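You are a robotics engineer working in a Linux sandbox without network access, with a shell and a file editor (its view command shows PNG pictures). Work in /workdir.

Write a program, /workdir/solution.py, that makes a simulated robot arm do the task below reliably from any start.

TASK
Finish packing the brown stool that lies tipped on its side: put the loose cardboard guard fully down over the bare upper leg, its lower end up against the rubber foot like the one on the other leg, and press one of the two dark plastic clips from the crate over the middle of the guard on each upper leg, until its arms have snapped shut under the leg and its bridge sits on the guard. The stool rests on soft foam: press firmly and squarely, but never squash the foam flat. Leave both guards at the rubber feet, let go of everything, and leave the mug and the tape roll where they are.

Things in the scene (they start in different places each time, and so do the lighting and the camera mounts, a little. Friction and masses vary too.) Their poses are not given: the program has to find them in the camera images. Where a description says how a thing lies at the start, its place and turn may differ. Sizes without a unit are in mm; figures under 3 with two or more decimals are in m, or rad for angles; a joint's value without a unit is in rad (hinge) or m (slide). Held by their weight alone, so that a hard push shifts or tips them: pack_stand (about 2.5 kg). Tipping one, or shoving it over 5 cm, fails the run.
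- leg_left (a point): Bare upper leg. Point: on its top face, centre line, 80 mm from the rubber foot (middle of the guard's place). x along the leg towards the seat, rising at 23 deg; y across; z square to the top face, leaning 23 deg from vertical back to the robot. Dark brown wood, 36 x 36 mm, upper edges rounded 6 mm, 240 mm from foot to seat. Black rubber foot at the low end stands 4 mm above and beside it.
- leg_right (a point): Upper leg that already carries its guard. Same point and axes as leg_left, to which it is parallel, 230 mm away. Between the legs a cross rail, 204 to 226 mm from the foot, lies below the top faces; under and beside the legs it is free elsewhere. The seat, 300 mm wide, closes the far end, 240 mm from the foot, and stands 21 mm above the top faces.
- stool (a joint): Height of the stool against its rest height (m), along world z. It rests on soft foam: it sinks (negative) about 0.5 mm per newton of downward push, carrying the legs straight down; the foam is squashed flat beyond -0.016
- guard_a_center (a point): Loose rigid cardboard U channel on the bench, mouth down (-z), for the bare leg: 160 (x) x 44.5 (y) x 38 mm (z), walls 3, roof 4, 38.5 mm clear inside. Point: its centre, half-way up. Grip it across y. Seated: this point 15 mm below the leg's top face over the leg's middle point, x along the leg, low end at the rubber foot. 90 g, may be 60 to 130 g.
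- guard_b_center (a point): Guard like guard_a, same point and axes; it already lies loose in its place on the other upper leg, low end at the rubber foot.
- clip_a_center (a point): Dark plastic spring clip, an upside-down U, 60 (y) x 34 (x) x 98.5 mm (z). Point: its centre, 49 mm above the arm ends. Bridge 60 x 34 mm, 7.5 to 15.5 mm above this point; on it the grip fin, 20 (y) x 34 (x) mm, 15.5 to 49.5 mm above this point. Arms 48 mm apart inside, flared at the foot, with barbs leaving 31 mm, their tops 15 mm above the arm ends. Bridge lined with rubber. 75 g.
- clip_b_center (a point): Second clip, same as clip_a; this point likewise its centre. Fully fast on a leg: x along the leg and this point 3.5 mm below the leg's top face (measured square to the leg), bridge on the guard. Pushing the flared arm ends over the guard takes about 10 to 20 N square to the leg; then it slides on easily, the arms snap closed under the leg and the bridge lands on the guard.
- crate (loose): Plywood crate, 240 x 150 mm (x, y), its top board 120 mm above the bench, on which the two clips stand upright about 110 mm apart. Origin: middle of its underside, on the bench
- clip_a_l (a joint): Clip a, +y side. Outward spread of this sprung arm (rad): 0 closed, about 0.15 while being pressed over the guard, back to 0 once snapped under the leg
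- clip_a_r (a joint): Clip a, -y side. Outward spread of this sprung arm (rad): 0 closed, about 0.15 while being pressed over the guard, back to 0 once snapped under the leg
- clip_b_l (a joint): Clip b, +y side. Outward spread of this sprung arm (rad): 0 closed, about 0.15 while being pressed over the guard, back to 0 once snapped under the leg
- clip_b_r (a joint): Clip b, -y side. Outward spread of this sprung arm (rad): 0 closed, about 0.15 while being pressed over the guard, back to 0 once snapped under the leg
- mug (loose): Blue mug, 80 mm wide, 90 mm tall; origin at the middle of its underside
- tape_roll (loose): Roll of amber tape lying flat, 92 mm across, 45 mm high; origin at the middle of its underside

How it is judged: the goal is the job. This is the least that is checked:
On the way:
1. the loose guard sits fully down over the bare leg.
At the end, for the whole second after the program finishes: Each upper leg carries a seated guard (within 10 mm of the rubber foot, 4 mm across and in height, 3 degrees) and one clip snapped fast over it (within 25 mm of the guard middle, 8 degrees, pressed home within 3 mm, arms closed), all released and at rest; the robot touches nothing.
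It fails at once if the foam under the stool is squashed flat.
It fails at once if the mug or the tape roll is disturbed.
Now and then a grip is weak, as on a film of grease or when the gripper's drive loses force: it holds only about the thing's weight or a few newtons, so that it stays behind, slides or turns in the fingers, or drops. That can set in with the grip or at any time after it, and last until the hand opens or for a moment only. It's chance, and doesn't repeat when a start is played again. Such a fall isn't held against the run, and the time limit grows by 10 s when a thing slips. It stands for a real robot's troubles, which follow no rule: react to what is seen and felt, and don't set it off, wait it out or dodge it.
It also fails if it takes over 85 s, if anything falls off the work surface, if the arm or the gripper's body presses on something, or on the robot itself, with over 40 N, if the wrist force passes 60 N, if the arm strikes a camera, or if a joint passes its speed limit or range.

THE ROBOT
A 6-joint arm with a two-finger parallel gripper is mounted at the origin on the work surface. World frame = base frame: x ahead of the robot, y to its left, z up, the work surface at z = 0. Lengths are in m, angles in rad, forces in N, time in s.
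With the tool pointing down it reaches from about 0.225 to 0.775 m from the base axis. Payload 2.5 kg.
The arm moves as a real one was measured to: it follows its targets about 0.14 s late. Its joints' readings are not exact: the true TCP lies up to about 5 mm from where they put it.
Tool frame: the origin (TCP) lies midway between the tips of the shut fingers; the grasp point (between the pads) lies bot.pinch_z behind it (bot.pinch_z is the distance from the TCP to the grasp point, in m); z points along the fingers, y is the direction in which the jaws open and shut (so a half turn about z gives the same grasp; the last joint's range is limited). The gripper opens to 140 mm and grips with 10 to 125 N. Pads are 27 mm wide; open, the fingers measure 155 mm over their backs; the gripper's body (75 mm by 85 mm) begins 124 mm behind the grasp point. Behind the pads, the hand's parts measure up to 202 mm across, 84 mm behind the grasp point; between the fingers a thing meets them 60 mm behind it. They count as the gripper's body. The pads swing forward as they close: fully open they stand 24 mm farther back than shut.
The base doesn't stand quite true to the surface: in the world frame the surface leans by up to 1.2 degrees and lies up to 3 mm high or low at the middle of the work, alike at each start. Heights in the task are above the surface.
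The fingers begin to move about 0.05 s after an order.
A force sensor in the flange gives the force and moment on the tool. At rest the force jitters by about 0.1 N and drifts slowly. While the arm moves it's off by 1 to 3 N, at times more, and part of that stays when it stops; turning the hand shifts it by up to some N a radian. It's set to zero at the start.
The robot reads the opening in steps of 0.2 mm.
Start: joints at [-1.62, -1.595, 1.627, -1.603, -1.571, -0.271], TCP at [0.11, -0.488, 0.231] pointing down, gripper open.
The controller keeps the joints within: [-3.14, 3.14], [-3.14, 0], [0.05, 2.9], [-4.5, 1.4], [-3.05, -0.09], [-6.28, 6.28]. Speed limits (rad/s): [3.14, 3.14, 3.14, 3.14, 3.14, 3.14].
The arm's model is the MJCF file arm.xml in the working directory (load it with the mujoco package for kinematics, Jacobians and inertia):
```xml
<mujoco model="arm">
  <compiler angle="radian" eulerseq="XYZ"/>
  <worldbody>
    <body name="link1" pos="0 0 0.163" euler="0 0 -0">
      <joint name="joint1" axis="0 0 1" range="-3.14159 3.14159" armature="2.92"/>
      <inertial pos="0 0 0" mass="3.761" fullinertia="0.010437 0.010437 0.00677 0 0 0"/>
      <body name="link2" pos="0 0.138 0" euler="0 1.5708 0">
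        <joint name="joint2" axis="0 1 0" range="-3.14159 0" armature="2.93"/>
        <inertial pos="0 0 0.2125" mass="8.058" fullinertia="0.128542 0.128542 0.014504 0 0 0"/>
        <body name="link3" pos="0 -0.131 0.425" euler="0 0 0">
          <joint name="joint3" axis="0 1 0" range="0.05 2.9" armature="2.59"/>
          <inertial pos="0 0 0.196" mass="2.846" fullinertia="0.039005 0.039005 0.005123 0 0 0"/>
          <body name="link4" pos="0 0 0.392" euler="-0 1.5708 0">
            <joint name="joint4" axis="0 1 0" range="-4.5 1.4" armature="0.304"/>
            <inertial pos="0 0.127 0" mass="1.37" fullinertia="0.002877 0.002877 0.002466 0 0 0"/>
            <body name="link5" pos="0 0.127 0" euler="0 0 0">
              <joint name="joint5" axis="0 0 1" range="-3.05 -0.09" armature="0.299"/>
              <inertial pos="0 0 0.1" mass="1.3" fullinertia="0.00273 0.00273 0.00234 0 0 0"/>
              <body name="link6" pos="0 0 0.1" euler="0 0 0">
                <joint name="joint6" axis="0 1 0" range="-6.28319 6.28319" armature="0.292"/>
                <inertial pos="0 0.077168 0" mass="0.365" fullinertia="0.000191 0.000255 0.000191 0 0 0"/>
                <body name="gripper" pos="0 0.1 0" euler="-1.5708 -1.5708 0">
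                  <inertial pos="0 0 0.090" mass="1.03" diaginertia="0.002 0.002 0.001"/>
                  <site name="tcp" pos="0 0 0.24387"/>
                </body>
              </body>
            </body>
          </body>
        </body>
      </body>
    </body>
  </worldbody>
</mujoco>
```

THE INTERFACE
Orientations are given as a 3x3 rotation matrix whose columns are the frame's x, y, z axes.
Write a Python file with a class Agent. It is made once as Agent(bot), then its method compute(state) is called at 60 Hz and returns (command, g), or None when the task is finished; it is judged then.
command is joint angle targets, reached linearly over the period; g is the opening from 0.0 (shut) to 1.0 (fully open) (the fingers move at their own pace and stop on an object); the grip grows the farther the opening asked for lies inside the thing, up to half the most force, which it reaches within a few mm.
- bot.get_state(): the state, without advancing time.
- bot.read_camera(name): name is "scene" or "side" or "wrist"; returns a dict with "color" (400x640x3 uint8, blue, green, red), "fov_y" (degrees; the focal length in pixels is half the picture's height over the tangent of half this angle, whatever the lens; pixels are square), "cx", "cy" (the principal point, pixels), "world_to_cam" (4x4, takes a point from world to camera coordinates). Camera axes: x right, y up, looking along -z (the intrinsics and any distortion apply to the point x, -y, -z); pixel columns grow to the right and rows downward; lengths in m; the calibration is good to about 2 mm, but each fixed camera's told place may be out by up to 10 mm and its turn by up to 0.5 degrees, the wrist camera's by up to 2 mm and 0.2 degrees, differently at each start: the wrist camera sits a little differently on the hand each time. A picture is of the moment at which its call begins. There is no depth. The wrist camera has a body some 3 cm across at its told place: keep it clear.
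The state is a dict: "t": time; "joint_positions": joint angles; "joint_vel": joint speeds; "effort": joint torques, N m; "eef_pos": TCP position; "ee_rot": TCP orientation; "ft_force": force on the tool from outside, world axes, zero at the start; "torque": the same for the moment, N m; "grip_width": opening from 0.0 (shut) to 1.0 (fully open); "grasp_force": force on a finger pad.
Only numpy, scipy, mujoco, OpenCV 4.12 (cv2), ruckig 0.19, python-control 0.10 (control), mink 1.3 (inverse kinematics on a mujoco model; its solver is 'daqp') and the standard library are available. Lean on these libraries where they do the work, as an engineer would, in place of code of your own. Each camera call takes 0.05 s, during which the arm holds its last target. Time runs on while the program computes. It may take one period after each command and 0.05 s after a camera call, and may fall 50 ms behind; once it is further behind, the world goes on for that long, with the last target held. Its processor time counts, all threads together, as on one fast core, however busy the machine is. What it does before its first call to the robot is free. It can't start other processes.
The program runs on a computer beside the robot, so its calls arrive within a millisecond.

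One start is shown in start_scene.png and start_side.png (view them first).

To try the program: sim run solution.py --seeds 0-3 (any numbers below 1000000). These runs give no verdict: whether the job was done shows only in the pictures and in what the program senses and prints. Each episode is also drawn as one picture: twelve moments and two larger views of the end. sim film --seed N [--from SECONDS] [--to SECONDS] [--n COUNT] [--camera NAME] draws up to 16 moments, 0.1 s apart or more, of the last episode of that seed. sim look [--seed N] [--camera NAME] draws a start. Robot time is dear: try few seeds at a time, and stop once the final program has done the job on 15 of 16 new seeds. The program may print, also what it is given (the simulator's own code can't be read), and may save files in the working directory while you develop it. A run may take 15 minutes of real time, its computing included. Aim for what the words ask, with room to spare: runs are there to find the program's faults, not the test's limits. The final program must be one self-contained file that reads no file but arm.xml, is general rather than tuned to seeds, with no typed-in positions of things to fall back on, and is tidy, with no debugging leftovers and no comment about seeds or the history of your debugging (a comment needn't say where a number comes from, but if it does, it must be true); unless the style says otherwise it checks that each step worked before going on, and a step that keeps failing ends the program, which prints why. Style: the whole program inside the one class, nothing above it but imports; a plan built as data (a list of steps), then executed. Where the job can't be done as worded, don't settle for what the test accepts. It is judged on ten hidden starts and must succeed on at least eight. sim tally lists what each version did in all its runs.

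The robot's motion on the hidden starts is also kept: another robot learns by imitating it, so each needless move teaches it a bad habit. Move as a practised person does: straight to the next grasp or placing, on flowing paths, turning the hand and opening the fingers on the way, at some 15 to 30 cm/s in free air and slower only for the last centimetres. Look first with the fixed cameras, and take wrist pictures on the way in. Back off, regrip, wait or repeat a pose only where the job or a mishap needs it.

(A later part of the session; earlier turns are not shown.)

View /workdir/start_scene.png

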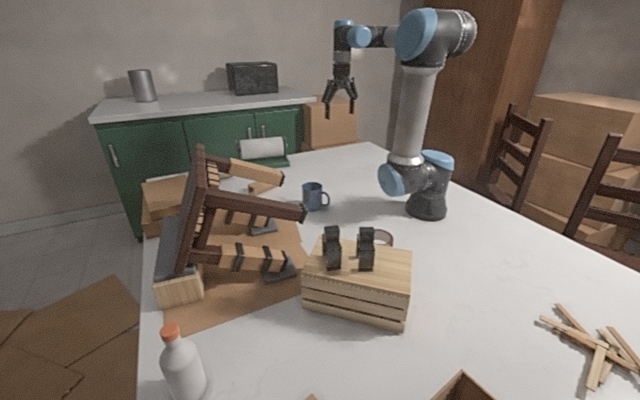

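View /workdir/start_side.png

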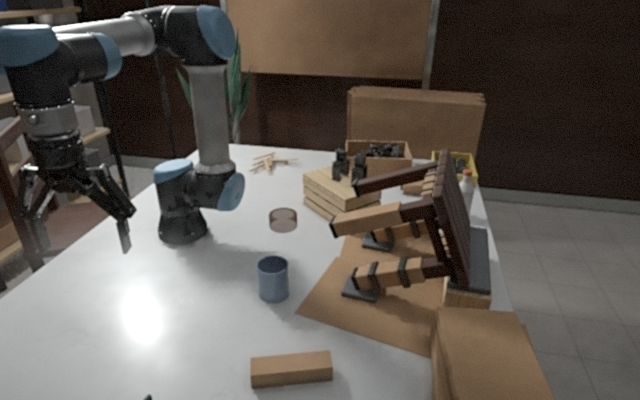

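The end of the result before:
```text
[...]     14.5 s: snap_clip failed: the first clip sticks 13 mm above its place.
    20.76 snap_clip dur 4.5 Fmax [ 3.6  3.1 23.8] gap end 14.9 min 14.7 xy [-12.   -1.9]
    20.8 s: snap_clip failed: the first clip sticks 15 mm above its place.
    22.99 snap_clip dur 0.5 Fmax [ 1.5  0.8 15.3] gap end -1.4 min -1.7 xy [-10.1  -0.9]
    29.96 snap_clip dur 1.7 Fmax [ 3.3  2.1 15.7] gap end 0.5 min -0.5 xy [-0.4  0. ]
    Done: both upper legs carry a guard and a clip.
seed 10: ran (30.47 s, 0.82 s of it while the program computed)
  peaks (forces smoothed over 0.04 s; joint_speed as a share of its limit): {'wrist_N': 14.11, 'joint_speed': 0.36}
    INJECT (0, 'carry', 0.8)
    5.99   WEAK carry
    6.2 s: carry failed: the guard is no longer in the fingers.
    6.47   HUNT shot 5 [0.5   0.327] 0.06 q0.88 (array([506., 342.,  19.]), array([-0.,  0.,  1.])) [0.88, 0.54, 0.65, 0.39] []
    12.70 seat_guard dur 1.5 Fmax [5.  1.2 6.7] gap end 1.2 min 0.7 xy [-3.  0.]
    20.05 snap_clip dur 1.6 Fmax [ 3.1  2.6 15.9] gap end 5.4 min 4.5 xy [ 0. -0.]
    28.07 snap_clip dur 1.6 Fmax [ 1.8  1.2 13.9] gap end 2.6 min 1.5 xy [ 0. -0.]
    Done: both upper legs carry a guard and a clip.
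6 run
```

```bash
cd /workdir && wc -l solution.py && sed -n 1,480p solution.py
```

```bash
cd /workdir && sed -n 480,1000p solution.py
```

```text
1013 solution.py
import itertools
from types import SimpleNamespace

import cv2
import mujoco
import numpy as np
from ruckig import InputParameter, OutputParameter, Ruckig
from scipy.interpolate import BPoly
from scipy.spatial.transform import Rotation


class Agent:
    """Packs the stool: a guard on the bare leg, then a clip on each upper leg.

    Things are found by fitting box models to picture edges. Frames are 4x4 matrices; a pose is
    (x, y, z, yaw, pitch, roll). The hand frame is the tool frame with z pointing up the fingers.
    """

    DT = 1 / 60
    FULL_OPENING = 0.14
    SPEED, ACCEL = 0.28, 0.9
    TURN_RATE, JOINT_RATE = 1.5, 2.2
    LEFT, RIGHT = 0.115, -0.115     # upper legs, across the stool frame
    LEG_PITCH = np.radians(23)
    LEG_HEIGHT = 0.225              # of the leg points, with the stool on its stand
    FOAM, ARM_GIVE = 0.0005, 0.0001  # m per N
    FORCE_CAP = 26.0                # square to the leg; the foam is flat at about 35 N
    MARGIN, MUG_HEIGHT = 0.03, 0.09
    RETRIES = 5                     # for each part
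    # Ways down onto the leg, as (height, shift up the leg). The guard starts clear of the rubber foot.
    # Wherever the push makes the stool sink, the way runs straight down with it, so as not to drag the guard.
    GUARD_COURSE = ((-0.004, -0.0005), (0.002, 0.002), (0.022, 0.007))
    CLIP_COURSE = ((-0.015, -0.008), (0.006, 0.002), (0.03, 0.002), (0.058, 0.015))

    class Mishap(Exception):
        """A step did not work."""

    class DeadEnd(Mishap):
        """A step did not work, and trying again would not help."""

    # ------------------------------------------------------------------ plan

    def __init__(self, bot):
        cv2.setNumThreads(1)
        self.bot = bot
        self.model = mujoco.MjModel.from_xml_path("arm.xml")
        self.data = mujoco.MjData(self.model)
        self.build_shapes()
        self.guard = self.thing(
            "guard", shape=self.guard_shape, any_side=self.channel_shape, worn=self.guard_shape, rests="+z -z +y +x",
            holds=[(0.0, (0.160, 0.0445, 0.038))], grip_z=-0.006, half=0.019, home=-0.015, overrun=0.006,
            course=self.GUARD_COURSE, tolerance=(0.005, 0.004, 0.006, 0.06))
        self.clips = [self.thing(
            name, shape=self.clip_shape, any_side=self.clip_shape, worn=self.clip_top_shape, rests="+z +x +y",
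            holds=[(0.031, (0.034, 0.020, 0.034)), (0.012, (0.034, 0.060, 0.008))], grip_z=0.019, half=0.049,
            home=-0.0035, overrun=0.012, course=self.CLIP_COURSE, tolerance=(0.02, 0.005, 0.008, 0.13))
            for name in ("first clip", "second clip")]
        self.things = [self.guard] + self.clips
        self.stool = self.crate = self.held = self.lens = None
        self.state = self.joints = self.pose = None
        self.velocity, self.mount_error = np.zeros(6), np.zeros(3)
        self.opening = self.FULL_OPENING
        self.forces, self.wrist_views, self.bystanders = [], [], {}
        plan = [(self.survey, None)] + [step for t in self.things for step in self.job(t)] + [(self.withdraw, None)]
        self.program = self.execute(plan)

    @staticmethod
    def thing(name, holds, **traits):
        """A part to be fitted.

        shape, any_side, worn: its models when upright, fallen and on a leg; rests: its axes that can point up when
        it lies still; holds: blocks to grip it by (height over its centre, size), the usual one first; grip_z: TCP
        over its centre; half: centre over its underside; home: centre over the leg when fitted; overrun: how far
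        past home a push may go; tolerance: along, across, in height and in angle when fitted.
        """
        return SimpleNamespace(name=name, holds=holds, width=holds[0][1][1], frame=None, origin=None, grip=None,
                               leg=None, fitted=False, failures=0, **traits)

    def job(self, thing):
        fit = self.seat_guard if thing is self.guard else self.snap_clip
        return [(step, thing) for step in (self.fetch, self.carry, fit, self.release)]

    def remedy(self, failed, thing):
        """The steps that take the place of a thing's remaining ones after a mishap."""
        if not self.held:
            return [(self.relocate, thing), (self.turn_upright, thing)] + self.job(thing)
        if thing is not self.guard and self.on_leg(thing):
            return [(self.let_go, thing)] + self.job(thing)
        if thing.failures == 1 and failed in (self.seat_guard, self.snap_clip):
            return [(self.withdraw, None)] + self.job(thing)[1:]
        return [(self.put_back, thing), (self.withdraw, None), (self.turn_upright, thing)] + self.job(thing)

    def execute(self, plan):
        while plan:
            step, thing = plan.pop(0)
            try:
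                yield from step(thing) if thing else step()
            except self.Mishap as why:
                print(f"{self.state['t']:.1f} s: {step.__name__} failed: {why}.")
                yield from self.brake()
                if isinstance(why, self.DeadEnd) or thing is None or thing.failures == self.RETRIES:
                    print("Giving up: the stool is not fully packed.")
                    return
                thing.failures += 1
                plan = self.remedy(step, thing) + [later for later in plan if later[1] is not thing]
        print("Done: both upper legs carry a guard and a clip.")

    def compute(self, state):
        self.state = state
        self.forces = self.forces[-14:] + [np.array(state["ft_force"])]
        if self.pose is None:
            self.joints = np.array(state["joint_positions"])
            self.pose = self.pose_of(self.hand(), 0.0)
        if self.held:
            self.held.frame = self.hand() @ np.linalg.inv(self.held.grip)
        before = self.pose.copy()
        try:
            next(self.program)
        except StopIteration:
            return None
        self.velocity = (self.pose - before) / self.DT
        solved = self.solve(self.pose, self.joints)
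        if solved is None:
            print("Giving up: the arm cannot reach where it has to go.")
            return None
        change = solved - self.joints
        self.joints = self.joints + change / max(1.0, np.abs(change).max() / (self.JOINT_RATE * self.DT))
        return self.joints, self.opening / self.FULL_OPENING

    # ----------------------------------------------------------------- steps

    def survey(self):
        """Finds everything with the fixed cameras, each of which overlooks one side of the stool."""
        self.calibrate_wrist()
        views = [self.look("scene"), self.look("side")]
        self.find_stool(views)
        crates = [self.find(v, self.crate_shape, self.bench_spots(v, 0.0, 0.01), self.turns(6), 3.0) for v in views]
        side = int(crates[1].quality > crates[0].quality)
        self.crate = self.require(crates[side], "the crate")
        view = views[1 - side]
        found = self.find(view, self.guard_shape, self.bench_spots(view, self.guard.half, 0.006), self.turns(6), 1.5)
        self.guard.frame = self.require(found, "the guard")
        spots = self.crate_spots(0.004)
        for clip in self.clips:
            clip.frame = self.require(self.find(views[side], clip.shape, spots, self.turns(12), 1.0), "a clip")
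            spots = spots[np.linalg.norm(spots - clip.frame[:3, 3], axis=1) > 0.06]
        for thing in self.things:
            thing.origin = thing.frame[:3, 3] - (0, 0, thing.half)
        near = self.LEFT if self.crate[1, 3] > self.stool[1, 3] else self.RIGHT
        self.guard.leg, self.clips[0].leg, self.clips[1].leg = self.LEFT, near, -near
        yield

    def fetch(self, thing):
        self.face(thing)
        yield from self.pick(thing, self.frame(z=thing.grip_z), thing.holds[0][1][1])
        if not thing.failures:
            thing.origin = thing.frame[:3, 3] - (0, 0, thing.half)

    def carry(self, thing):
        """Brings the thing to just above its leg, still moving down."""
        if self.on_leg(thing):
            return
        above = self.frame(x=thing.course[-1][1], y=thing.leg, z=thing.half + 0.012)

        def aim(first):
            view = self.look("wrist")
            self.check_grip(view, thing)
            self.refine_stool(view, first)
            return self.stool @ above @ thing.grip

        upper_part = self.apply(self.stool, self.grid((0.0, 0.12), (self.RIGHT, self.LEFT), 0.0, 0.023))
        yield from self.travel(self.stool @ above @ thing.grip, lead_in=0.02, axis=self.stool[:3, 2], end_speed=0.05,
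                               aim=aim, subject=upper_part)

    def seat_guard(self, guard):
        """Lowers the guard onto the leg, then slides it down against the rubber foot."""
        push = self.begin_push(guard)
        while push.gap > 0.007 or (push.force[2] < 4.0 and not push.spent):
            yield from self.push_on(push, np.interp(push.gap, (0.005, 0.02), (8.0, 16.0)))
        while push.force[0] < 2.5 + 0.7 * push.force[2] and push.target[0] > -0.003:
            push.target[0] -= np.interp(push.target[0], (0.002, 0.01), (0.01, 0.03)) * self.DT
            yield from self.push_on(push, 0.0 if push.spent else 3.0)

    def snap_clip(self, clip):
        """Presses the clip over the guard until its bridge bears firmly, then lets the foam rise."""
        push = self.begin_push(clip)
        while push.gap > 0.009 or push.force[2] < 13.0:
            if push.spent:
                raise self.Mishap(f"the {clip.name} does not come to bear on the guard")
            if push.gap > 0.02 and push.force[2] > 15.0 and push.force[0] < 9.0 and push.target[0] > -0.008:
                push.target[0] -= 0.012 * self.DT       # drawing a stiff clip towards the foot keeps its barbs sliding
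            yield from self.push_on(push, np.interp(push.gap, (0.009, 0.018), (16.0, self.FORCE_CAP)))
        while push.force[2] > 6.0:
            yield from self.push_on(push, 0.0)

    def release(self, thing):
        """Lets go and checks in a wrist picture that the thing, and the guard under a clip, sit in their places."""
        yield from self.let_go(thing)
        view = self.look("wrist")
        thing.frame = self.require(self.find_on_leg(view, thing.worn, self.place(thing)), f"the {thing.name} on its leg")
        self.check_place(thing, thing.frame, self.place(thing))
        if thing is not self.guard:
            self.cover(view, thing.frame, thing.shape.boxes)
            place = self.stool @ self.frame(y=thing.leg, z=self.guard.home)
            under = self.require(self.find_on_leg(view, self.guard_shape, place), "the guard under the clip")
            self.check_place(self.guard, under, place)
        thing.fitted = True

    def check_place(self, thing, frame, place):
        error = np.abs(self.pose_of(np.linalg.inv(place) @ frame, 0.0))
        if np.any(np.r_[error[:3], error[3:].max()] > thing.tolerance):
            raise self.Mishap(f"the {thing.name} is {np.linalg.norm(error[:3]) * 1000:.0f} mm "
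                              f"and {np.degrees(error[3:].max()):.0f} degrees out of place")

    def withdraw(self):
        """Backs the hand off along the fingers, or more steeply if it leans far."""
        back = self.frame(*self.pose)[:3, 2]
        back = back if back[2] > 0.85 else np.array([0.3 * back[0], 0.3 * back[1], 1.0])
        yield from self.travel(self.frame(*0.07 * back) @ self.frame(*self.pose), lead_in=0.0)
        yield from self.arrive()

    # ---------------------------------------------------------- after a mishap

    def relocate(self, thing):
        """Looks for a thing that has left the fingers: first from close by, then from high above."""
        self.opening = max(self.opening, thing.width + 0.03)
        landing = thing.frame[:2, 3].copy()
        if self.pose[2] < thing.origin[2] + 2 * thing.half + 0.02 or self.clearance(self.pose[None], thing)[0] < 0.025:
            yield from self.withdraw()
        yield from self.arrive()
        found = self.hunt(thing, landing, 0.06)
        for lookout in self.lookouts(landing):
            if found.quality > 0.45:
                break
            yield from self.travel(lookout, lead_in=0.005, opening=self.FULL_OPENING, ignore=thing)
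            yield from self.arrive()
            found = max(found, self.hunt(thing, landing, 0.36), key=lambda f: f.quality)
        if found.quality < 0.38:
            raise self.DeadEnd(f"cannot make out where the {thing.name} fell")
        thing.frame = found.frame
        if thing.frame[2, 2] < 0.8 or np.linalg.norm(thing.frame[:2, 3] - thing.origin[:2]) > 0.02:
            self.find_bystanders()

    def lookouts(self, spot):
        """Hand frames from which the wrist camera looks down on spot, and on either side of it."""
        for aside in (0.0, 0.3 * np.sign(spot[1]), -0.3 * np.sign(spot[1])):
            bearing, radius = np.arctan2(spot[1], spot[0]) + aside, np.clip(np.hypot(*spot) - 0.06, 0.32, 0.5)
            yield self.frame(yaw=bearing) @ self.frame(x=radius, z=0.37, pitch=0.12)

    def turn_upright(self, thing):
        """Rights a fallen thing by quarter turns: gripped with the hand leaning one way, set down leaning the other."""
        for _ in range(4):
            if thing.frame[2, 2] > 0.8:
                return
            grip, width, target = self.next_turn(thing)
            yield from self.pick(thing, grip, width)
            yield from self.set_down(thing, target)
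            yield from self.relocate(thing)
        raise self.DeadEnd(f"the {thing.name} will not stand")

    def next_turn(self, thing):
        """The grip and new resting frame that leave the hand most room for the least moving.

        Where there is no room to lean, the thing is only moved to a place that has it.
        """
        axes, up = np.eye(3), np.round(thing.frame[2, :3])
        goals = (axes[0], -axes[0]) if thing is self.guard and not up[0] else (axes[2],)
        spots = [thing.frame[:3, 3] - (0, 0, self.rest_height(thing, up)), self.guard.origin]
        spots += [] if thing is self.guard else [thing.origin]
        options = []
        for (height, size), goal, lean, flip in itertools.product(thing.holds, goals, (45, 30, 0), (1, -1)):
            grip, leaning = (self.leaning_grip(height, up, goal, np.radians(a), flip) for a in (lean, 45))
            thing.width = np.abs(grip[:3, 1]) @ size
            way_in = np.array([self.pose_of(thing.frame @ grip @ self.frame(z=z), 0.0) for z in (0.0, 0.04, 0.08)])
            room_in = self.clearance(way_in, thing).min()
            if room_in < 0.005:
                continue
            tipped = thing.frame.copy()
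            if lean:
                tipped[:3, :3] = tipped[:3, :3] @ Rotation.from_rotvec(np.cross(goal, up) * np.pi / 2).as_matrix()
            for spot, turn in itertools.product(spots, self.turns(45, 180)):
                target = self.moved_to(turn @ tipped, spot + (0, 0, self.rest_height(thing, goal if lean else up)))
                down = self.pose_of(target @ grip, 0.0)
                afterwards = np.r_[down[:4], 0.0, 0.0] if lean else self.pose_of(target @ leaning, 0.0)
                room = self.clearance(np.array([down, down + (0, 0, 0.06, 0, 0, 0), afterwards]), thing).min()
                turning = np.abs(np.diff([self.pose[3], way_in[0, 3], down[3], 0.0])).sum()
                effort = np.linalg.norm(spot - spots[0]) + 0.1 * turning + {45: 0.0, 30: 0.1, 0: 5.0}[lean]
                if room > 0.025:
                    options.append((effort - 20 * (min(room_in, 0.03) + min(room, 0.05)), grip, thing.width, target))
        if not options:
            raise self.DeadEnd(f"the {thing.name} lies where the hand cannot get at it")
        options.sort(key=lambda option: option[0])
        return options[min(3 * max(thing.failures - 1, 0), len(options) - 1)][1:]

    def leaning_grip(self, height, up, goal, lean, flip):
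        """The hand in a thing's frame, leaning from its axis up towards its axis goal."""
        jaw, back = flip * np.cross(up, goal), np.cos(lean) * up + np.sin(lean) * goal
        grip = self.frame(*(0, 0, height) - 0.003 * (up + goal))
        grip[:3, :3] = np.c_[np.cross(jaw, back), jaw, back]
        return grip

    def put_back(self, thing):
        """Sets a badly held thing down where it came from, on whichever side now faces away from the hand."""
        back = thing.grip[:3, 2] + (0, 0, 0.3)
        axis = np.abs(back).argmax()
        up = np.sign(back[axis]) * np.eye(3)[axis]
        targets = [self.moved_to(turn @ self.resting(up), thing.origin + (0, 0, self.rest_height(thing, up)))
                   for turn in self.turns(30, 180)]
        poses = np.array([self.pose_of(target @ thing.grip, 0.0) for target in targets])
        merit = np.minimum(self.clearance(poses), 0.04) - 0.005 * np.abs(poses[:, 3] - self.pose[3])
        yield from self.set_down(thing, targets[merit.argmax()])

    # ---------------------------------------------------------------- gripping

    def pick(self, thing, grip, width):
        """Goes to the thing, aiming by wrist pictures on the way in, and grips it. Grip: the hand in its frame."""
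        thing.grip, thing.width = grip, width
        if not self.on_leg(thing) and self.clearance(self.pose_of(thing.frame @ grip, 0.0)[None], thing)[0] < -0.005:
            raise self.Mishap(f"there is no room for the hand at the {thing.name}")

        def aim(first):
            self.sight(thing, reach=0.024 if first else 0.009, degrees=42 if first else 18)
            return thing.frame @ grip

        yield from self.travel(thing.frame @ grip, lead_in=0.045, opening=thing.width + 0.03, ignore=thing, aim=aim,
                               subject=self.apply(thing.frame, thing.shape.points[::5]))
        yield from self.arrive()
        if not (yield from self.squeeze(thing)):
            yield from self.let_go(thing)
            yield from self.squeeze(thing)
        self.held = thing

    def squeeze(self, thing):
        """Shuts the fingers on the thing; returns whether the grip is firm."""
        self.opening = thing.width - 0.012
        for _ in range(25):
            yield
            if self.state["grasp_force"] > 35 and self.width() < thing.width + 0.002:
                break
        if abs(self.width() - thing.width) > 0.005:
            raise self.Mishap(f"the fingers closed to {self.width() * 1000:.0f} mm, not on the {thing.name}")
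        return self.state["grasp_force"] > 35

    def let_go(self, thing):
        self.held, self.opening = None, thing.width + 0.03
        for _ in range(60):
            yield
            if self.width() > self.opening - 0.004:
                return
        raise self.Mishap("the fingers do not open")

    def set_down(self, thing, target):
        """Carries the thing to just above target, lowers it until it touches, and lets go."""
        yield from self.travel(self.frame(z=0.008) @ target @ thing.grip, lead_in=0.03, axis=np.eye(3)[2])
        tare, floor = np.mean(self.forces, axis=0)[2], self.pose[2] - 0.025
        while np.mean(self.forces[-2:], axis=0)[2] < tare + 3.5 and self.pose[2] > floor:
            self.pose = self.pose - (0, 0, 0.012 * self.DT, 0, 0, 0)
            yield
        self.pose = self.pose_of(self.hand(), self.pose[3])
        yield from self.let_go(thing)

    # ---------------------------------------------------------------- pressing

    def place(self, thing):
        return self.stool @ self.frame(y=thing.leg, z=thing.home)

    def on_leg(self, thing):
        """Whether the thing already straddles its leg."""
        offset = np.linalg.inv(self.place(thing)) @ thing.frame
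        return np.all(np.abs(offset[:3, 3]) < (0.05, 0.006, thing.half + 0.005)) and abs(offset[0, 0]) > 0.99 and offset[2, 2] > 0.98

    def begin_push(self, thing):
        """Push state, in the frame of the thing's place. Gap: height still to go. Spent: well past that place."""
        place = self.place(thing)
        target = (np.linalg.inv(place) @ self.frame(*self.pose) @ np.linalg.inv(thing.grip))[:3, 3]
        target[0] -= np.interp(target[2], *zip(*thing.course))
        return SimpleNamespace(thing=thing, place=place, target=target, gap=target[2], spent=False,
                               force=np.zeros(3), tare=np.median(self.forces, axis=0), deadline=self.state["t"] + 4.5)

    def push_on(self, push, cap):
        """One period of pressing. The target leads the lagging arm by no more than makes the force reach cap."""
        thing, upright = push.thing, push.place[2, 2]
        self.check_held()
        if self.state["t"] > push.deadline:
            raise self.Mishap(f"the {thing.name} sticks {push.gap * 1000:.0f} mm above its place")
        force = np.mean(self.forces[-3:], axis=0) - push.tare
        height = (np.linalg.inv(push.place) @ self.hand() @ np.linalg.inv(thing.grip))[2, 3]
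        push.force = force @ push.place[:3, :3]
        push.gap = height + self.FOAM * max(0.0, force[2]) * upright
        push.spent |= push.gap + max(0.0, thing.grip[2, 3] - thing.grip_z) < -thing.overrun
        lowest = height - (cap - max(push.force[2], force[2])) * self.FOAM * upright ** 2 - cap * self.ARM_GIVE
        push.target[2] += np.clip(0.6 * (lowest - push.target[2]), -0.06 * self.DT, 0.06 * self.DT)
        push.target[1] += 0.0003 * self.DT * (push.force[1] - np.clip(push.force[1], -2.0, 2.0))
        shift = np.interp(push.target[2], *zip(*thing.course))
        self.pose = self.pose_of(push.place @ self.frame(*push.target + (shift, 0, 0)) @ thing.grip, self.pose[3])
        yield

    def check_held(self):
        if self.held and self.width() < self.held.width - 0.006:
            lost, self.held = self.held, None
            raise self.Mishap(f"the {lost.name} is no longer in the fingers")

    # ------------------------------------------------------------------ motion

    def travel(self, goal, lead_in, axis=None, opening=None, end_speed=0.0, ignore=None, aim=None, subject=None):
        """Follows one flowing path to goal.

        aim() gives a better goal twice: when the points of subject come into view, and just before the end.
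        """
        along, poses = self.route(goal, lead_in, goal[:3, 2] if axis is None else axis, ignore)
        limit = self.speed_limits(along, poses, end_speed)
        smoother, shift, shifted = Ruckig(6, self.DT), InputParameter(6), OutputParameter(6)
        shift.max_velocity = [0.15] * 3 + [1.0] * 3
        shift.max_acceleration = [0.6] * 3 + [4.0] * 3
        shift.max_jerk = [8.0] * 3 + [50.0] * 3
        looks, done, speed, pending = [0.06, 0.028] if aim else [], 0.0, 0.0, 0.0
        began = self.state["t"]
        while done < along[-1] or pending > 0:
            self.check_held()
            if self.state["t"] > began + 0.6 and np.linalg.norm(np.mean(self.forces[-3:], axis=0) - self.forces[0]) > 13:
                self.pose = self.pose_of(self.hand(), self.pose[3])
                yield from range(6)
                raise self.Mishap("the hand bumped into something")
            left = along[-1] - done
            if opening and (done > 0.04 or left < 0.1):
                self.opening = opening
            if looks and (left < looks[0] or (len(looks) == 2 and left < 0.2 and self.in_view(subject))):
                looks.pop(0)
                shift.target_position = list(self.pose_of(aim(first=bool(looks)), poses[-1, 3]) - poses[-1])
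            smoother.update(shift, shifted)
            shifted.pass_to_input(shift)
            pending = shifted.trajectory.duration - shifted.time
            wanted = np.interp(done, along, limit)
            if pending > 0.3:       # a large correction has to be complete before the lead-in
                wanted = min(wanted, max(0.0, left - lead_in) / (pending - 0.3))
            speed += np.clip(wanted - speed, -2 * self.ACCEL * self.DT, self.ACCEL * self.DT)
            done = min(along[-1], done + speed * self.DT)
            self.pose = np.array([np.interp(done, along, column) for column in poses.T]) + shifted.new_position
            yield

    def route(self, goal, lead_in, axis, ignore):
        """Straight out, over the shortest arch that clears the scene, and straight in along axis."""
        start, end = self.pose, self.pose_of(goal, 0.0)
        if lead_in == 0.0:
            return np.linspace(0, np.linalg.norm(end[:3] - start[:3]) + 1e-4, 60), np.linspace(start, end, 60)
        cramped = self.held or start[2] < self.MUG_HEIGHT or self.clearance(start[None], ignore)[0] < self.MARGIN
        lined_up = np.linalg.norm(np.cross(start[:3] - end[:3], axis)) < 0.02 and (start[:3] - end[:3]) @ axis > lead_in
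        lead_out = 0.03 if cramped and not lined_up else 0.0
        lines = self.arches(start, end, lead_out, lead_in * axis)
        lengths = np.linalg.norm(np.diff(lines, axis=1, prepend=lines[:, :1]), axis=2).cumsum(axis=1)
        best, at_ends = None, self.clearance(np.array([start, end]), ignore).min()
        for k in np.argsort(lengths[:, -1]):
            total = lengths[k, -1]
            if best and total > best[0]:
                break
            along, free = np.linspace(0, total, 100), total - lead_in - lead_out
            turn = np.clip((along - lead_out) / max(free - 0.03, 0.7 * free, 0.01), 0, 1)[:, None]
            poses = np.column_stack([np.interp(along, lengths[k], column) for column in lines[k].T]
                                    + [start[3:] + (end[3:] - start[3:]) * turn ** 2 * (3 - 2 * turn)])
            inside = np.minimum(along - lead_out, total - lead_in - along)[::3]
            room = np.where(inside > 0, np.minimum(self.clearance(poses[::3], ignore), self.headroom(poses[::3])), 1.0)
            wanted = np.minimum(self.MARGIN, 0.35 * inside)
            cost = total + 12 * max(0.0, np.max(wanted - room))
            if np.all(room > np.minimum(0.4 * wanted, max(at_ends, 0.007)) - 0.003) and (best is None or cost < best[0]):
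                best = cost, along, poses
        if best is None:
            raise self.Mishap("there is no clear way for the hand")
        return best[1:]

    def arches(self, start, end, lead_out, lead_in):
        """Bezier curves of various heights, some swinging wide of the stool."""
        out, axis = self.frame(*start)[:3, 2], lead_in / np.linalg.norm(lead_in)
        a, b = start[:3] + lead_out * out, end[:3] + lead_in
        span, across = np.linalg.norm(b - a), self.stool[:3, 1]
        wide = [np.trunc(np.clip((p - self.stool[:3, 3]) @ across / 0.16, -1, 1)) * across for p in (a, b)]
        controls = []
        for rise, fall, (back, aside) in itertools.product(
                (0.0, 0.03, 0.07, 0.12, 0.2, 0.3, 0.42), (0.0, 0.03, 0.07, 0.12, 0.2, 0.3),
                ((0.0, 0.0), (0.08, 0.0), (0.18, 0.0), (0.0, 0.08), (0.12, 0.08))):
            up, down = (rise + (0.15 * span if lead_out else 0.0)) * out, (fall + 0.18 * span) * axis
```

```text
            up, down = (rise + (0.15 * span if lead_out else 0.0)) * out, (fall + 0.18 * span) * axis
            inward = 0.2 * (b - a) * (1, 1, 0.5)
            controls.append([a, a + 0.6 * up, a + up + inward - (back, 0, 0) + 2 * aside * wide[0],
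                             b + down - inward - (back, 0, 0) + 2 * aside * wide[1], b + 0.6 * down, b])
        curves = BPoly(np.array(controls).transpose(1, 0, 2)[:, None], (0, 1))(np.linspace(0, 1, 120))
        ends = np.ones_like(curves[:1])
        return np.concatenate([start[:3] * ends, curves, end[:3] * ends]).transpose(1, 0, 2)

    def body(self, poses, width):
        """Points of the hand, opened for a thing of this width, and of its load at each pose; the hand's z axes."""
        points = self.hand_points + np.outer(self.hand_spread, (0, width / 2, 0))
        if self.held:
            points = np.vstack([points, self.apply(np.linalg.inv(self.held.grip), self.held.shape.sparse)])
        turns = Rotation.from_euler("ZYX", poses[:, 3:] * (1, -1, 1)).as_matrix()
        return points @ turns.transpose(0, 2, 1) + poses[:, None, :3], turns[:, :, 2]

    def headroom(self, path):
        """Height over whatever may stand on the bench, wherever the path is not just rising or coming down."""
        change = np.array([path - path[k] for k in (0, -1)])
        aside = (np.linalg.norm(change[..., :2], axis=2) + 0.08 * np.linalg.norm(change[..., 3:], axis=2)).min(axis=0)
        leeway = 0.08 if np.abs(path[[0, -1], 4]).max() > 0.5 else 0.02
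        return np.where(aside > leeway, self.body(path, 0.0)[0][..., 2].min(axis=1) - self.MUG_HEIGHT, 1.0)

    def clearance(self, poses, ignore=None):
        """Room, at each pose, from the wrist, the hand and its load to the scene and to the end of the arm's reach."""
        points, ups = self.body(poses, (self.held or ignore or self.guard).width)
        joints, reach = self.wrist_joints(poses[:, :3], ups)
        radii = np.r_[np.zeros(points.shape[1]), np.full(joints.shape[1], 0.06)]
        points = np.concatenate([points, joints], axis=1)
        solids = [(self.stool, self.stool_hull), (self.crate, self.crate_shape.boxes)]
        solids += [(c.frame, [c.shape.hull]) for c in self.clips if c is not self.held and c is not ignore]
        room = [reach]
        for name, found in self.bystanders.items():
            rim, local = self.rims[name], points - found.frame[:3, 3]
            beyond = np.maximum(np.hypot(local[..., 0], local[..., 1]) - rim.keep_off, local[..., 2] - rim.height)
            room.append((beyond - radii).min(axis=1))
        for frame, boxes in solids:
            local = np.ascontiguousarray(self.apply(np.linalg.inv(frame), points).transpose(2, 0, 1))
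            for box in boxes:
                beyond = np.maximum(box[:, 0, None, None] - local, local - box[:, 1, None, None])
                room.append((beyond.max(axis=0) - radii).min(axis=1))
        return np.min(room, axis=0)

    @staticmethod
    def wrist_joints(places, ups):
        """Centres of the three wrist joints, and how far the arm is from stretched or folded (lengths as in arm.xml)."""
        last = places + 0.344 * ups
        radius = np.hypot(last[:, 0], last[:, 1])
        pan = np.arctan2(last[:, 1], last[:, 0]) - np.arcsin(np.minimum(0.134 / radius, 1.0))
        side = np.c_[-np.sin(pan), np.cos(pan), np.zeros(len(pan))]
        link = np.cross(side, ups)
        middle = last - 0.1 * link / np.linalg.norm(link, axis=1, keepdims=True)
        first = middle - 0.127 * side
        stretch = np.linalg.norm(first - (0, 0, 0.163), axis=1)
        spare = np.minimum.reduce([0.817 - stretch, radius - 0.2, np.hypot(places[:, 0], places[:, 1]) - 0.22])
        return np.stack([first, middle, last], axis=1), spare

    def speed_limits(self, along, poses, end_speed):
        slope = np.gradient(poses, along, axis=0)
        bend = np.linalg.norm(np.gradient(slope[:, :3], along, axis=0), axis=1)
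        limit = np.minimum.reduce([np.sqrt(1.2 * self.ACCEL / (bend + 1e-6)),
                                   self.TURN_RATE / (np.linalg.norm(slope[:, 3:], axis=1) + 1e-6),
                                   np.minimum(self.SPEED, 0.05 + 2.0 * (along[-1] - along))])
        limit[-1] = max(end_speed, 0.015)
        braking = 2 * self.ACCEL * along
        return np.sqrt(np.minimum.accumulate((limit ** 2 + braking)[::-1])[::-1] - braking)

    def brake(self):
        velocity = self.velocity.copy()
        for share in np.linspace(0.9, 0.0, 10):
            self.pose = self.pose + share * velocity * self.DT
            yield

    def arrive(self):
        for _ in range(30):
            if np.linalg.norm(self.state["eef_pos"] - self.pose[:3]) < 0.002:
                return
            yield

    def face(self, thing):
        """Of the thing's two equal frames, keeps the one that takes less turning of the hand."""
        def cost(frame):
            yaw, onward = self.pose_of(frame, 0.0)[3], self.pose_of(self.stool, 0.0)[3]
            return abs(yaw - self.pose[3]) + 4 * abs(yaw - onward)
        thing.frame = min(thing.frame, thing.frame @ self.frame(yaw=np.pi), key=cost)

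    def solve(self, pose, joints):
        """Damped least-squares inverse kinematics, starting from joints. None if the pose is out of reach."""
        tool = self.frame(*pose)[:3, :3] * (1, -1, -1)
        jacobian = np.zeros((6, 6))
        for _ in range(20):
            self.data.qpos[:] = joints
            mujoco.mj_kinematics(self.model, self.data)
            mujoco.mj_comPos(self.model, self.data)
            mujoco.mj_jacSite(self.model, self.data, jacobian[:3], jacobian[3:], 0)
            twist = Rotation.from_matrix(tool @ self.data.site_xmat[0].reshape(3, 3).T).as_rotvec()
            error = np.r_[pose[:3] - self.data.site_xpos[0], twist]
            if np.abs(error).max() < 1e-5:
                return joints
            step = jacobian.T @ np.linalg.solve(jacobian @ jacobian.T + 1e-5 * np.eye(6), error)
            joints = np.clip(joints + step / max(1.0, np.abs(step).max() / 0.3),
                             self.model.jnt_range[:, 0] + 0.05, self.model.jnt_range[:, 1] - 0.05)
        return None

    def hand(self):
        frame = np.eye(4)
        frame[:3, :3], frame[:3, 3] = np.array(self.state["ee_rot"]) * (1, -1, -1), self.state["eef_pos"]
        return frame

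    def width(self):
        return self.state["grip_width"] * self.FULL_OPENING

    # ---------------------------------------------------------- finding things

    def require(self, found, name, quality=0.2):
        if found.quality < quality:
            raise self.Mishap(f"cannot make out {name}")
        return found.frame

    def calibrate_wrist(self):
        """Where the pads appear tells how far the wrist camera sits from its told place."""
        view, hand = self.look("wrist"), self.hand()
        self.lens = SimpleNamespace(**vars(view), from_hand=view.to_camera @ hand)
        view.free[:] = 1
        pads, links = self.finger_boxes()
        self.cover(view, hand, self.metres(links))
        shape = self.shape(pads, 1.5, outline=True)
        fits = [self.fit([view], shape, hand @ self.frame(x, y), (0.003, 0.003, 0.001, 0, 0, 0), (5, 3, 2))
                for x, y in itertools.product((-0.001, 0.001), repeat=2)]
        found = max(fits, key=lambda f: f.quality)
        if found.quality > 0.4:
            self.mount_error[:2] = (np.linalg.inv(hand) @ found.frame)[:2, 3]

    def find_stool(self, views):
        """Each camera gives the stool's bearing and turn; the two lines of sight cross at its place."""
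        spots = self.grid((0.40, 0.72), (-0.18, 0.20), self.LEG_HEIGHT, 0.01)
        turns = [self.frame(yaw=a, pitch=self.LEG_PITCH) for a in np.radians(np.arange(-24, 25, 4))]
        frames = [self.require(self.find(v, self.stool_shapes[0], spots, turns, 3.0, keep=3,
                                         slack=(0.02, 0.02, 0.01, 0.02, 0.02, 0.1)), "the stool") for v in views]
        rays = [f[:3, 3] - v.eye for f, v in zip(frames, views)]
        weights = [np.eye(3) - 0.9 * np.outer(r, r) / (r @ r) for r in rays]
        place = np.linalg.solve(sum(weights), sum(w @ f[:3, 3] for w, f in zip(weights, frames)))
        self.stool = self.frame(*place, *np.mean([self.pose_of(f, 0.0)[3:] for f in frames], axis=0))

    def bench_spots(self, view, height, step):
        """Places within reach, beside the stool on the camera's side."""
        spots = self.grid((0.2, 0.72), (-0.6, 0.6), height, step)
        beside = (spots - self.stool[:3, 3]) @ self.stool[:3, 1] * np.sign(view.eye[1])
        return spots[(beside > 0.16) & self.in_work_area(spots)]

    @staticmethod
    def in_work_area(spots):
        radius = np.hypot(spots[:, 0], spots[:, 1])
        return (radius > 0.22) & (radius < 0.76) & (np.abs(spots[:, 1]) < 0.58)

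    def crate_spots(self, step):
        return self.apply(self.crate, self.grid((-0.11, 0.11), (-0.06, 0.06), 0.12 + self.clips[0].half, step))

    def sight(self, thing, reach, degrees):
        """Finds a resting thing in a wrist picture, near where it is believed to be."""
        view = self.look("wrist")
        spots = self.grid((-reach, reach), (-reach, reach), 0.0, 0.003) + thing.frame[:3, 3]
        turns = [self.frame(yaw=a) @ thing.frame for a in np.radians(np.arange(-degrees, degrees + 1, 6))]
        found = self.find(view, thing.shape, spots, turns, 2.0, keep=3, hunch=thing.frame,
                          slack=self.resting_slack(thing.frame[2, :3], 0.008))
        thing.frame = self.require(found, f"the {thing.name}")

    def find_on_leg(self, view, shape, place):
        spots = self.apply(place, self.grid((-0.024, 0.044), (0.0, 0.0), 0.0, 0.002))
        return self.find(view, shape, spots, [place], 1.5, keep=2, hunch=place,
                         slack=(0.01, 0.002, 0.003, 0.005, 0.02, 0.02))

    def hunt(self, thing, centre, reach):
        """Searches a wrist picture for the thing: on its leg, or on any of its sides on the crate or the bench."""
        view = self.look("wrist")
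        if np.linalg.norm(self.place(thing)[:2, 3] - centre) < 0.08:
            found = max((self.find_on_leg(view, thing.worn, self.place(thing) @ self.frame(z=z))
                         for z in np.arange(0.0, thing.half, 0.008)), key=lambda f: f.quality)
            if found.quality > 0.5:
                return found
        self.cover(view, self.stool, self.stool_shapes[1].boxes)
        for clip in self.clips:
            if clip is not thing:
                self.cover(view, clip.frame, clip.shape.boxes + (-0.008, 0.008))
        area = self.grid((-reach, reach), (-reach, reach), 0.0, 0.006)
        area = area[np.linalg.norm(area, axis=1) <= reach] + (*centre, 0.0)
        area = area[self.in_work_area(area)]
        on_crate = np.all(np.abs(self.apply(np.linalg.inv(self.crate), area)[:, :2]) < (0.12, 0.075), axis=1)
        finds = []
        for spots, level in ((area[on_crate], 0.12), (area[~on_crate], 0.0)):
            for sign, axis in thing.rests.split():
                up = np.eye(3)["xyz".index(axis)] * int(sign + "1")
                turns = [turn @ self.resting(up) for turn in self.turns(9, 90 if axis == "z" else 180)]
                height = self.crate[2, 3] + level + self.rest_height(thing, up)
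                finds.append(self.find(view, thing.any_side, spots + (0, 0, height), turns, 2.0, keep=10, by="evidence",
                                       slack=self.resting_slack(up, 0.003)))
            self.cover(view, self.crate, self.crate_shape.boxes)
        for found in finds:
            found.quality *= np.clip(found.evidence / 22, 0, 1)     # a small outline is easily matched by chance
        return max(finds, key=lambda f: f.quality)

    def find_bystanders(self):
        """Takes the best sighting of the mug and of the tape roll from the wrist pictures so far."""
        spots = self.grid((0.2, 0.7), (-0.45, 0.45), self.crate[2, 3], 0.006)
        while self.wrist_views:
            view = self.wrist_views.pop()
            self.cover(view, self.stool, self.stool_shapes[1].boxes)
            self.cover(view, self.crate, self.crate_shape.boxes)
            for name, rim in self.rims.items():
                best = self.bystanders[name].quality if name in self.bystanders else 0.42
                if best < 0.7 and (found := self.find(view, rim, spots, [np.eye(4)], 2.0)).quality > best:
                    self.bystanders[name] = found

    def refine_stool(self, view, first):
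        """Fits the stool to a wrist picture. The first of an approach, which shows more of it, settles its turn."""
        view.maps.clear()
        for thing in self.things:
            if thing is self.held:
                self.cover(view, self.hand() @ np.linalg.inv(thing.grip), thing.shape.boxes)
            elif thing is not self.guard:
                self.cover(view, thing.frame, thing.shape.boxes)
        step, yaws = (0.004, (-0.02, 0.0, 0.02)) if first and not self.guard.fitted else (0.0015, (0.0,))
        span = (-5 * step, 5 * step)
        spots = np.vstack([self.grid(span, span, z * step, step) for z in (-3, -1.5, 0, 1.5, 3)])
        found = self.find(view, self.stool_shapes[self.guard.fitted], self.apply(self.stool, spots),
                          [self.stool @ self.frame(yaw=a) for a in yaws], 600 * step, keep=2, hunch=self.stool,
                          slack=(0.01, 0.01, 0.01) + ((0.02, 0.02, 0.03) if first else (0.001, 0.001, 0.002)))
        self.stool = self.require(found, "the stool")

    def check_grip(self, view, thing):
        """Measures how the thing sits between the fingers and allows for any sliding or turning."""
        hand, slack = self.hand(), (0.004, 0.001, 0.005, 0, 0.1, 0)
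        expected = hand @ np.linalg.inv(thing.grip)
        found = self.fit([view], thing.shape, expected, slack, (6, 3, 2))
        spots = self.grid((-0.03, 0.03), (-0.03, 0.021), 0.0, 0.003)[:, [0, 2, 1]] - (0, 0, thing.grip_z)
        turns = [hand @ self.frame(pitch=a) for a in np.radians(np.arange(-42, 43, 7))]
        slipped = self.find(view, thing.shape, self.apply(hand, spots), turns, 2.0, keep=5, slack=slack, by="evidence")
        if slipped.evidence > 1.6 * found.evidence:
            found = slipped
        if found.quality < 0.25:
            return
        x, _, z, _, pitch, _ = self.pose_of(np.linalg.inv(found.frame) @ hand, 0.0)
        if abs(pitch) > 0.5:
            thing.grip = self.frame(x=x, z=z, pitch=pitch)
            raise self.Mishap(f"the {thing.name} has turned in the fingers")
        if abs(pitch) < 0.065 and abs(z - thing.grip_z) < 0.005:
            found = self.fit([view], thing.shape, hand @ self.frame(x=-x, z=-thing.grip_z), (0.004, 0.001, 0, 0, 0, 0), (4, 2))
            x, z, pitch = (np.linalg.inv(found.frame) @ hand)[0, 3], thing.grip_z, 0.0
        thing.grip = self.frame(x=x, z=z, pitch=pitch)

    # ------------------------------------------------------------------ vision
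< truncated lines 252-290 >
... scale=0.25)
                xx, yy, xy = (cv2.blur(cv2.transform(p, channels), (3, 3)) for p in (gx * gx, gy * gy, gx * gy))
                result = cv2.merge([part * view.free / (xx + yy + 0.5) for part in (yy - xx, -2 * xy)])
            else:
                warmth, blue = 2 * np.log(image[..., 2] / image[..., 0]), image[::4, ::4, 0]
                warmth -= np.median(warmth[::4, ::4][blue >= np.percentile(blue, 90)])
                result = warmth < -0.15 if name == "blue" else warmth > 0.07
                if name == "dark":
                    grey, around = cv2.transform(image, channels), np.ones((81, 81), np.uint8)
                    low, high = cv2.erode(grey, around), cv2.dilate(grey, around)
                    result = np.clip((high - grey) / (high - low + 1) * 3 - 0.7, 0, 1) * (warmth > -0.2)
            view.maps[name] = result.astype(np.float32)
        return view.maps[name]

    def project(self, view, points):
        local = self.apply(view.to_camera, points)
        return view.centre + view.focal * local[..., :2] / np.maximum(local[..., 2:], 0.01)

    @staticmethod
    def sample(image, pixels, mode=cv2.INTER_NEAREST):
        return cv2.remap(image, pixels.astype(np.float32), None, mode)

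    def edges(self, view, shape, frame):
        """Points and directions of the shape's edges that the camera can see."""
        rays = self.apply(np.linalg.inv(frame), view.eye) - shape.points
        faces = (rays * shape.sides > 0).sum(axis=1)
        seen = np.flatnonzero((faces == 1) | ((faces == 2) & shape.sharp))
        probes = shape.points[seen] + shape.sides[seen] * 0.0005
        cuts = (shape.boxes - probes[:, None, :, None]) / (rays[seen, None, :, None] + 1e-12)
        enter = np.minimum(cuts[..., 0], cuts[..., 1]).max(axis=2)
        leave = np.maximum(cuts[..., 0], cuts[..., 1]).min(axis=2)
        seen = seen[~((enter < leave) & ((leave > 0) | shape.outline)).any(axis=1)]
        return shape.points[seen], shape.along[seen]

    def tone(self, view, shape, spots, turn):
        """Share of the shape's visible body that has its colour, for each spot."""
        if shape.tone is None:
            return np.ones(len(spots))
        pixels = self.project(view, spots[:, None] + shape.body @ turn[:3, :3].T)
        free = self.sample(view.free, pixels)
        return (self.sample(self.feature(view, shape.tone), pixels) * free).sum(axis=1) / (free.sum(axis=1) + 1e-6)

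    def find(self, view, shape, spots, turns, blur, keep=6, hunch=None, by="quality",
             slack=(0.02, 0.02, 0.004, 0.01, 0.01, 0.2)):
        """Scores the shape's edges at every spot and turn, fits the best few and the hunch, and returns the best fit."""
        grain = cv2.GaussianBlur(self.feature(view, "grain"), (0, 0), blur)
        if shape.tone and len(spots) > 1000:
            nearby = cv2.dilate(cv2.blur(self.feature(view, shape.tone) * view.free, (7, 7)), np.ones((61, 61), np.uint8))
            spots = spots[self.sample(nearby, self.project(view, spots[:, None] + (0, 0, shape.body[:, 2].mean())))[:, 0] > 0.6]
        guesses = [] if hunch is None else [(np.inf, hunch)]
        for turn in turns if len(spots) else ():
            tone = self.tone(view, shape, spots, turn)
            likely, tone = spots[tone > 0.6], tone[tone > 0.6]
            if not len(likely):
                continue
            points, along = self.edges(view, shape, self.moved_to(turn, likely.mean(axis=0)))
            some = np.linspace(0, len(points) - 1, 100 if len(shape.boxes) > 1 else 60).astype(int)
            rotation = view.to_camera[:3, :3] @ turn[:3, :3]
            points, along = (np.float32(a[some] @ rotation.T).T for a in (points, along))
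            centres = np.float32(self.apply(view.to_camera, likely)).T[..., None]
            x, y = (centres[:2] + points[:2, None]) / (centres[2] + points[2])
            tx, ty = along[0] - x * along[2], along[1] - y * along[2]
            seen = cv2.remap(grain, x * view.focal + view.centre[0], y * view.focal + view.centre[1], cv2.INTER_NEAREST)
            agree = (seen[..., 0] * (tx * tx - ty * ty) + seen[..., 1] * 2 * tx * ty) / (tx * tx + ty * ty + 1e-9)
            scores = agree.mean(axis=1) * tone
            for _ in range(max(2, keep // len(turns))):
                spot = likely[scores.argmax()]
                guesses.append((scores.max(), self.moved_to(turn, spot)))
                scores[np.linalg.norm(likely - spot, axis=1) < 0.015] = -1
        best = SimpleNamespace(frame=None, quality=0.0, evidence=0.0)
        for _, guess in sorted(guesses, key=lambda g: -g[0])[:keep + (hunch is not None)]:
            found = self.fit([view], shape, guess, slack, (5, 3, 2))
            found.quality *= self.tone(view, shape, found.frame[None, :3, 3], found.frame)[0]
            best = max(best, found, key=lambda f: getattr(f, by))
        return best

    def fit(self, views, shape, frame, slack, reaches):
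        """Moves the shape onto the picture's edges. Slack: expected error of frame along and about its own axes.

        Quality is the share of the shape's edges that is found; evidence grows with their length in the picture.
        """
        stiffness, moved = (np.array(slack) + 1e-7) ** -2.0, np.zeros(6)
        visible = [self.edges(view, shape, frame) for view in views]
        for reach in reaches:
            matches = [self.match(view, frame, *edges, reach) for view, edges in zip(views, visible)]
            jacobian, offset, strength, pixels = (np.concatenate(part) for part in zip(*matches))
            step = np.zeros(6)
            for scale in (0.6, 0.4, 0.25, 0.25):
                weight = 0.3 * strength / (1 + ((offset - jacobian @ step) / (scale * reach)) ** 2) ** 2
                step = np.linalg.solve(jacobian.T @ (jacobian * weight[:, None]) + np.diag(stiffness),
                                       jacobian.T @ (weight * offset) - moved * stiffness)
            moved += step
            frame = frame @ self.frame(*step[:3], step[5], -step[4], step[3])
        hits = strength * np.exp(-0.5 * (offset - jacobian @ step) ** 2)
        expected = np.sqrt(max(len(hits), 1) * sum(len(points) for points, _ in visible))
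        _, cell, crowd = np.unique(pixels // 4 @ (1, 1000), return_inverse=True, return_counts=True)
        return SimpleNamespace(frame=frame, quality=hits.sum() / expected, evidence=np.sum((hits - 0.25) / crowd[cell]))

    def match(self, view, frame, points, along, reach):
        """For each edge point: pixel motion per frame motion, the nearest edge's offset and strength, its pixel."""
        pixels = self.project(view, self.apply(frame, points))
        motion = (self.project(view, self.apply(frame, points[:, None] + 1e-4 * np.eye(3))) - pixels[:, None]) / 1e-4
        tangent = np.einsum("nij,ni->nj", motion, along)
        tangent /= np.linalg.norm(tangent, axis=1, keepdims=True) + 1e-9
        normal, steps = tangent[:, ::-1] * (1, -1), np.arange(-reach - 2, reach + 3)
        line = pixels[:, None] + steps[:, None] * normal[:, None]
        usable = self.sample(view.free, line[:, 1:-1]).all(axis=1)
        profile = sum(self.sample(view.image, line + k * tangent[:, None], cv2.INTER_LINEAR) for k in (-1.5, 0, 1.5)) / 3
        slope = np.linalg.norm(profile[:, 2:] - profile[:, :-2], axis=2)
        before, at, after, steps = slope[:, :-2], slope[:, 1:-1], slope[:, 2:], steps[2:-2]
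        merit = ((at >= before) & (at >= after)) * at / (at + 1) * np.exp(-0.5 * (steps / reach) ** 2)
        peak = np.arange(len(merit)), merit.argmax(axis=1)
        before, at, after = before[peak], at[peak], after[peak]
        offset = steps[peak[1]] + np.clip(0.5 * (after - before) / (2 * at - before - after + 1e-6), -0.5, 0.5)
        strength = (merit[peak] > 0) * at ** 2 / (at ** 2 + 0.36)
        across = np.einsum("nij,nj->ni", motion, normal)
        return np.c_[across, np.cross(points, across)][usable], offset[usable], strength[usable], pixels[usable]

    # ------------------------------------------------------------------ shapes

    def build_shapes(self):
        """Boxes are (x0, x1, y0, y1, z0, z1) in mm, sized to the edges as they show in pictures.

        The stool's frame lies midway between its two leg points.
        """
        square = self.pairs((-91.5, -80, 94, 136, -40, 4), (-80, 84, 93, 137, -192, -152), (-91.5, -80, 93, 137, -192, -152))
        square += [(162, 180, -148, 148, -204, 23), (122.5, 147.5, -65, 65, -38, -6.5)]
        rounded = self.pairs((-80, 160, 97, 133, -36, -4), (84, 160, 97, 133, -185, -152),
                             (124, 146, 103, 127, -153, -36), (124, 146, 65, 97, -34, -8))
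        guards = self.pairs((-80, 80, 92.75, 137.25, -34, 4))
        self.stool_shapes = [self.shape(square + worn, 6, rounded) for worn in (guards[1:], guards)]
        self.stool_hull = self.metres(self.pairs((-92, 160, 93, 137, -40, 4), (-92, 160, 93, 137, -192, -148))
                                      + [(160, 182, -150, 150, -300, 21), (120, 160, -133, 133, -190, 0)])
        core = list(itertools.product((-65, 0, 65), (-10, 10), (8,)))
        self.guard_shape = self.shape([(-80, 80, -22.25, 22.25, -19, 19)], 4, tone="warm", body=core)
        self.channel_shape = self.shape([(-80, 80, -22.25, 22.25, 15, 19)] + self.pairs((-80, 80, 19.25, 22.25, -19, 15)),
                                        4, seamless=True, tone="warm", body=core)
        self.crate_shape = self.shape([(-120, 120, -75, 75, 0, 120)], 8, tone="warm",
                                      body=itertools.product((-100, 100), (-55, 55), (20, 100)))
        arms = self.pairs((-14, 14, 24.6, 27.7, -44, 7.5), (-14, 14, 24.6, 30.8, -48, -44), (-14, 14, 17, 24.6, -39, -34))
        section = [(0, 42), (0, 26), (-20, 11), (20, 11), (-26, -10), (26, -10), (-25, -36), (25, -36)]
        top = [(-16.4, 16.4, -29.4, 29.4, 7.5, 15.5), (-16, 16, -9.2, 9.2, 15.5, 48)]
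        self.clip_shape = self.shape(top + arms, 2.5, outline=True, tone="dark",
                                     body=[(x, y, z) for x in (-8, 8) for y, z in section])
        self.clip_top_shape = self.shape(top, 2.5, outline=True)
        self.rims = {"mug": self.rim(0.037, 0.09, 0.058, "blue"), "tape": self.rim(0.046, 0.045, 0.05, "warm")}
        levels = ((14, 23, 0, 1), (14, 24, 30, 1), (20, 35, 60, 1), (20, 55, 90, 1), (20, 60, 120, 0.6),
                  (40, 55, 150, 0), (40, 40, 200, 0), (40, 40, 250, 0))     # half sizes, height, share of the opening
        hand = [(x * i, y * j, z, share * j) for x, y, z, share in levels for i in (-1, 1) for j in (-1, 0, 1)]
        hand = np.array(hand + [(92, -4, 208, 0), (92, -4, 240, 0)])         # with the wrist camera
        self.hand_points, self.hand_spread = hand[:, :3] / 1000, hand[:, 3]

    def finger_boxes(self):
        """The pads, and the links and palm behind them, in the hand frame at the present opening."""
        y = self.width() * 500
        z = 108 * (1 - np.sqrt(1 - (y / 100 - 0.049) ** 2))
        links = self.pairs((-19, 19, y - 1, y + 50, z + 72, z + 110), (-19, 19, 5 + y / 2, y + 60, 115, 150),
                           (-15, 21, y, y + 16, z + 58, z + 75))
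        return self.pairs((-12.2, 12.2, y, y + 7.9, z, z + 65)), links + [(-38, -1, -90, 90, 130, 140)]

    def shape(self, square, spacing, rounded=(), outline=False, seamless=False, tone=None, body=()):
        """Edge points of a set of boxes.

        A rounded box shows only its silhouette, an outline shape only that of the whole, and a seamless one no
        edges where its boxes join. Body: inner points that should have the colour named by tone.
        """
        boxes, rows = self.metres([*square, *rounded]), []
        for (index, box), axis, i, j in itertools.product(enumerate(boxes), range(3), (0, 1), (0, 1)):
            u, v = (axis + 1) % 3, (axis + 2) % 3
            count = round(np.ptp(box[axis]) * 1000 / spacing)
            for place in np.linspace(*box[axis], 2 * count + 1)[1::2]:
                point, side = np.zeros((2, 3))
                point[[axis, u, v]], side[[u, v]] = (place, box[u, i], box[v, j]), (2 * i - 1, 2 * j - 1)
                if not seamless or np.all((boxes[..., 0] <= point) & (point <= boxes[..., 1]), axis=1).sum() == 1:
                    rows.append((point, np.eye(3)[axis], side, index < len(square) and not outline))
        points, along, sides, sharp = (np.array(column) for column in zip(*rows))
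        hull = np.c_[points.min(axis=0), points.max(axis=0)]
        sparse = np.array(list(itertools.product(*(np.linspace(*span, 2 + int(np.ptp(span) / 0.05)) for span in hull))))
        return SimpleNamespace(boxes=boxes, points=points, along=along, sides=sides, sharp=sharp, outline=outline,
                               hull=hull, sparse=sparse, tone=tone, body=np.array(list(body)) / 1000)

    @staticmethod
    def rim(radius, height, keep_off, tone):
        """The top edge of a round thing on the bench."""
        angles = np.linspace(0, 2 * np.pi, 60, endpoint=False)
        cos, sin, one = np.cos(angles), np.sin(angles), np.ones(60)
        points = np.c_[radius * cos, radius * sin, height * one]
        return SimpleNamespace(boxes=np.zeros((0, 3, 2)), points=points, along=np.c_[-sin, cos, 0 * one],
                               sides=np.outer(one, (0, 0, 1)), sharp=True, outline=False, tone=tone,
                               body=points[::6] * (0.88, 0.88, 1), height=height, keep_off=keep_off)

    @staticmethod
    def pairs(*boxes):
        return [(x0, x1, *ys, z0, z1) for x0, x1, y0, y1, z0, z1 in boxes for ys in ((y0, y1), (-y1, -y0))]

    @staticmethod
    def metres(boxes):
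        return np.array(boxes, float).reshape(-1, 3, 2) / 1000

    # ---------------------------------------------------------------- geometry

    @staticmethod
    def frame(x=0.0, y=0.0, z=0.0, yaw=0.0, pitch=0.0, roll=0.0):
        """Positive pitch raises the x axis."""
        frame = np.eye(4)
        frame[:3, :3], frame[:3, 3] = Rotation.from_euler("ZYX", (yaw, -pitch, roll)).as_matrix(), (x, y, z)
        return frame

    @staticmethod
    def pose_of(frame, near_yaw):
        yaw, dip, roll = Rotation.from_matrix(frame[:3, :3]).as_euler("ZYX")
        return np.r_[frame[:3, 3], near_yaw + (yaw - near_yaw + np.pi) % (2 * np.pi) - np.pi, -dip, roll]

    @staticmethod
    def moved_to(frame, place):
        return np.c_[frame[:, :3], np.r_[place, 1.0]]

    @staticmethod
    def apply(frame, points):
        return points @ frame[:3, :3].T + frame[:3, 3]

    @staticmethod
    def grid(xs, ys, z, step):
        x, y = np.meshgrid(*(np.arange(low, high + step / 2, step) for low, high in (xs, ys)))
        return np.c_[x.ravel(), y.ravel(), np.full(x.size, z)]

    def turns(self, step, limit=90):
        return [self.frame(yaw=a) for a in np.radians(np.arange(-limit, limit, step))]

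    @staticmethod
    def resting(up):
        """A frame in which the thing's own axis up points upward."""
```

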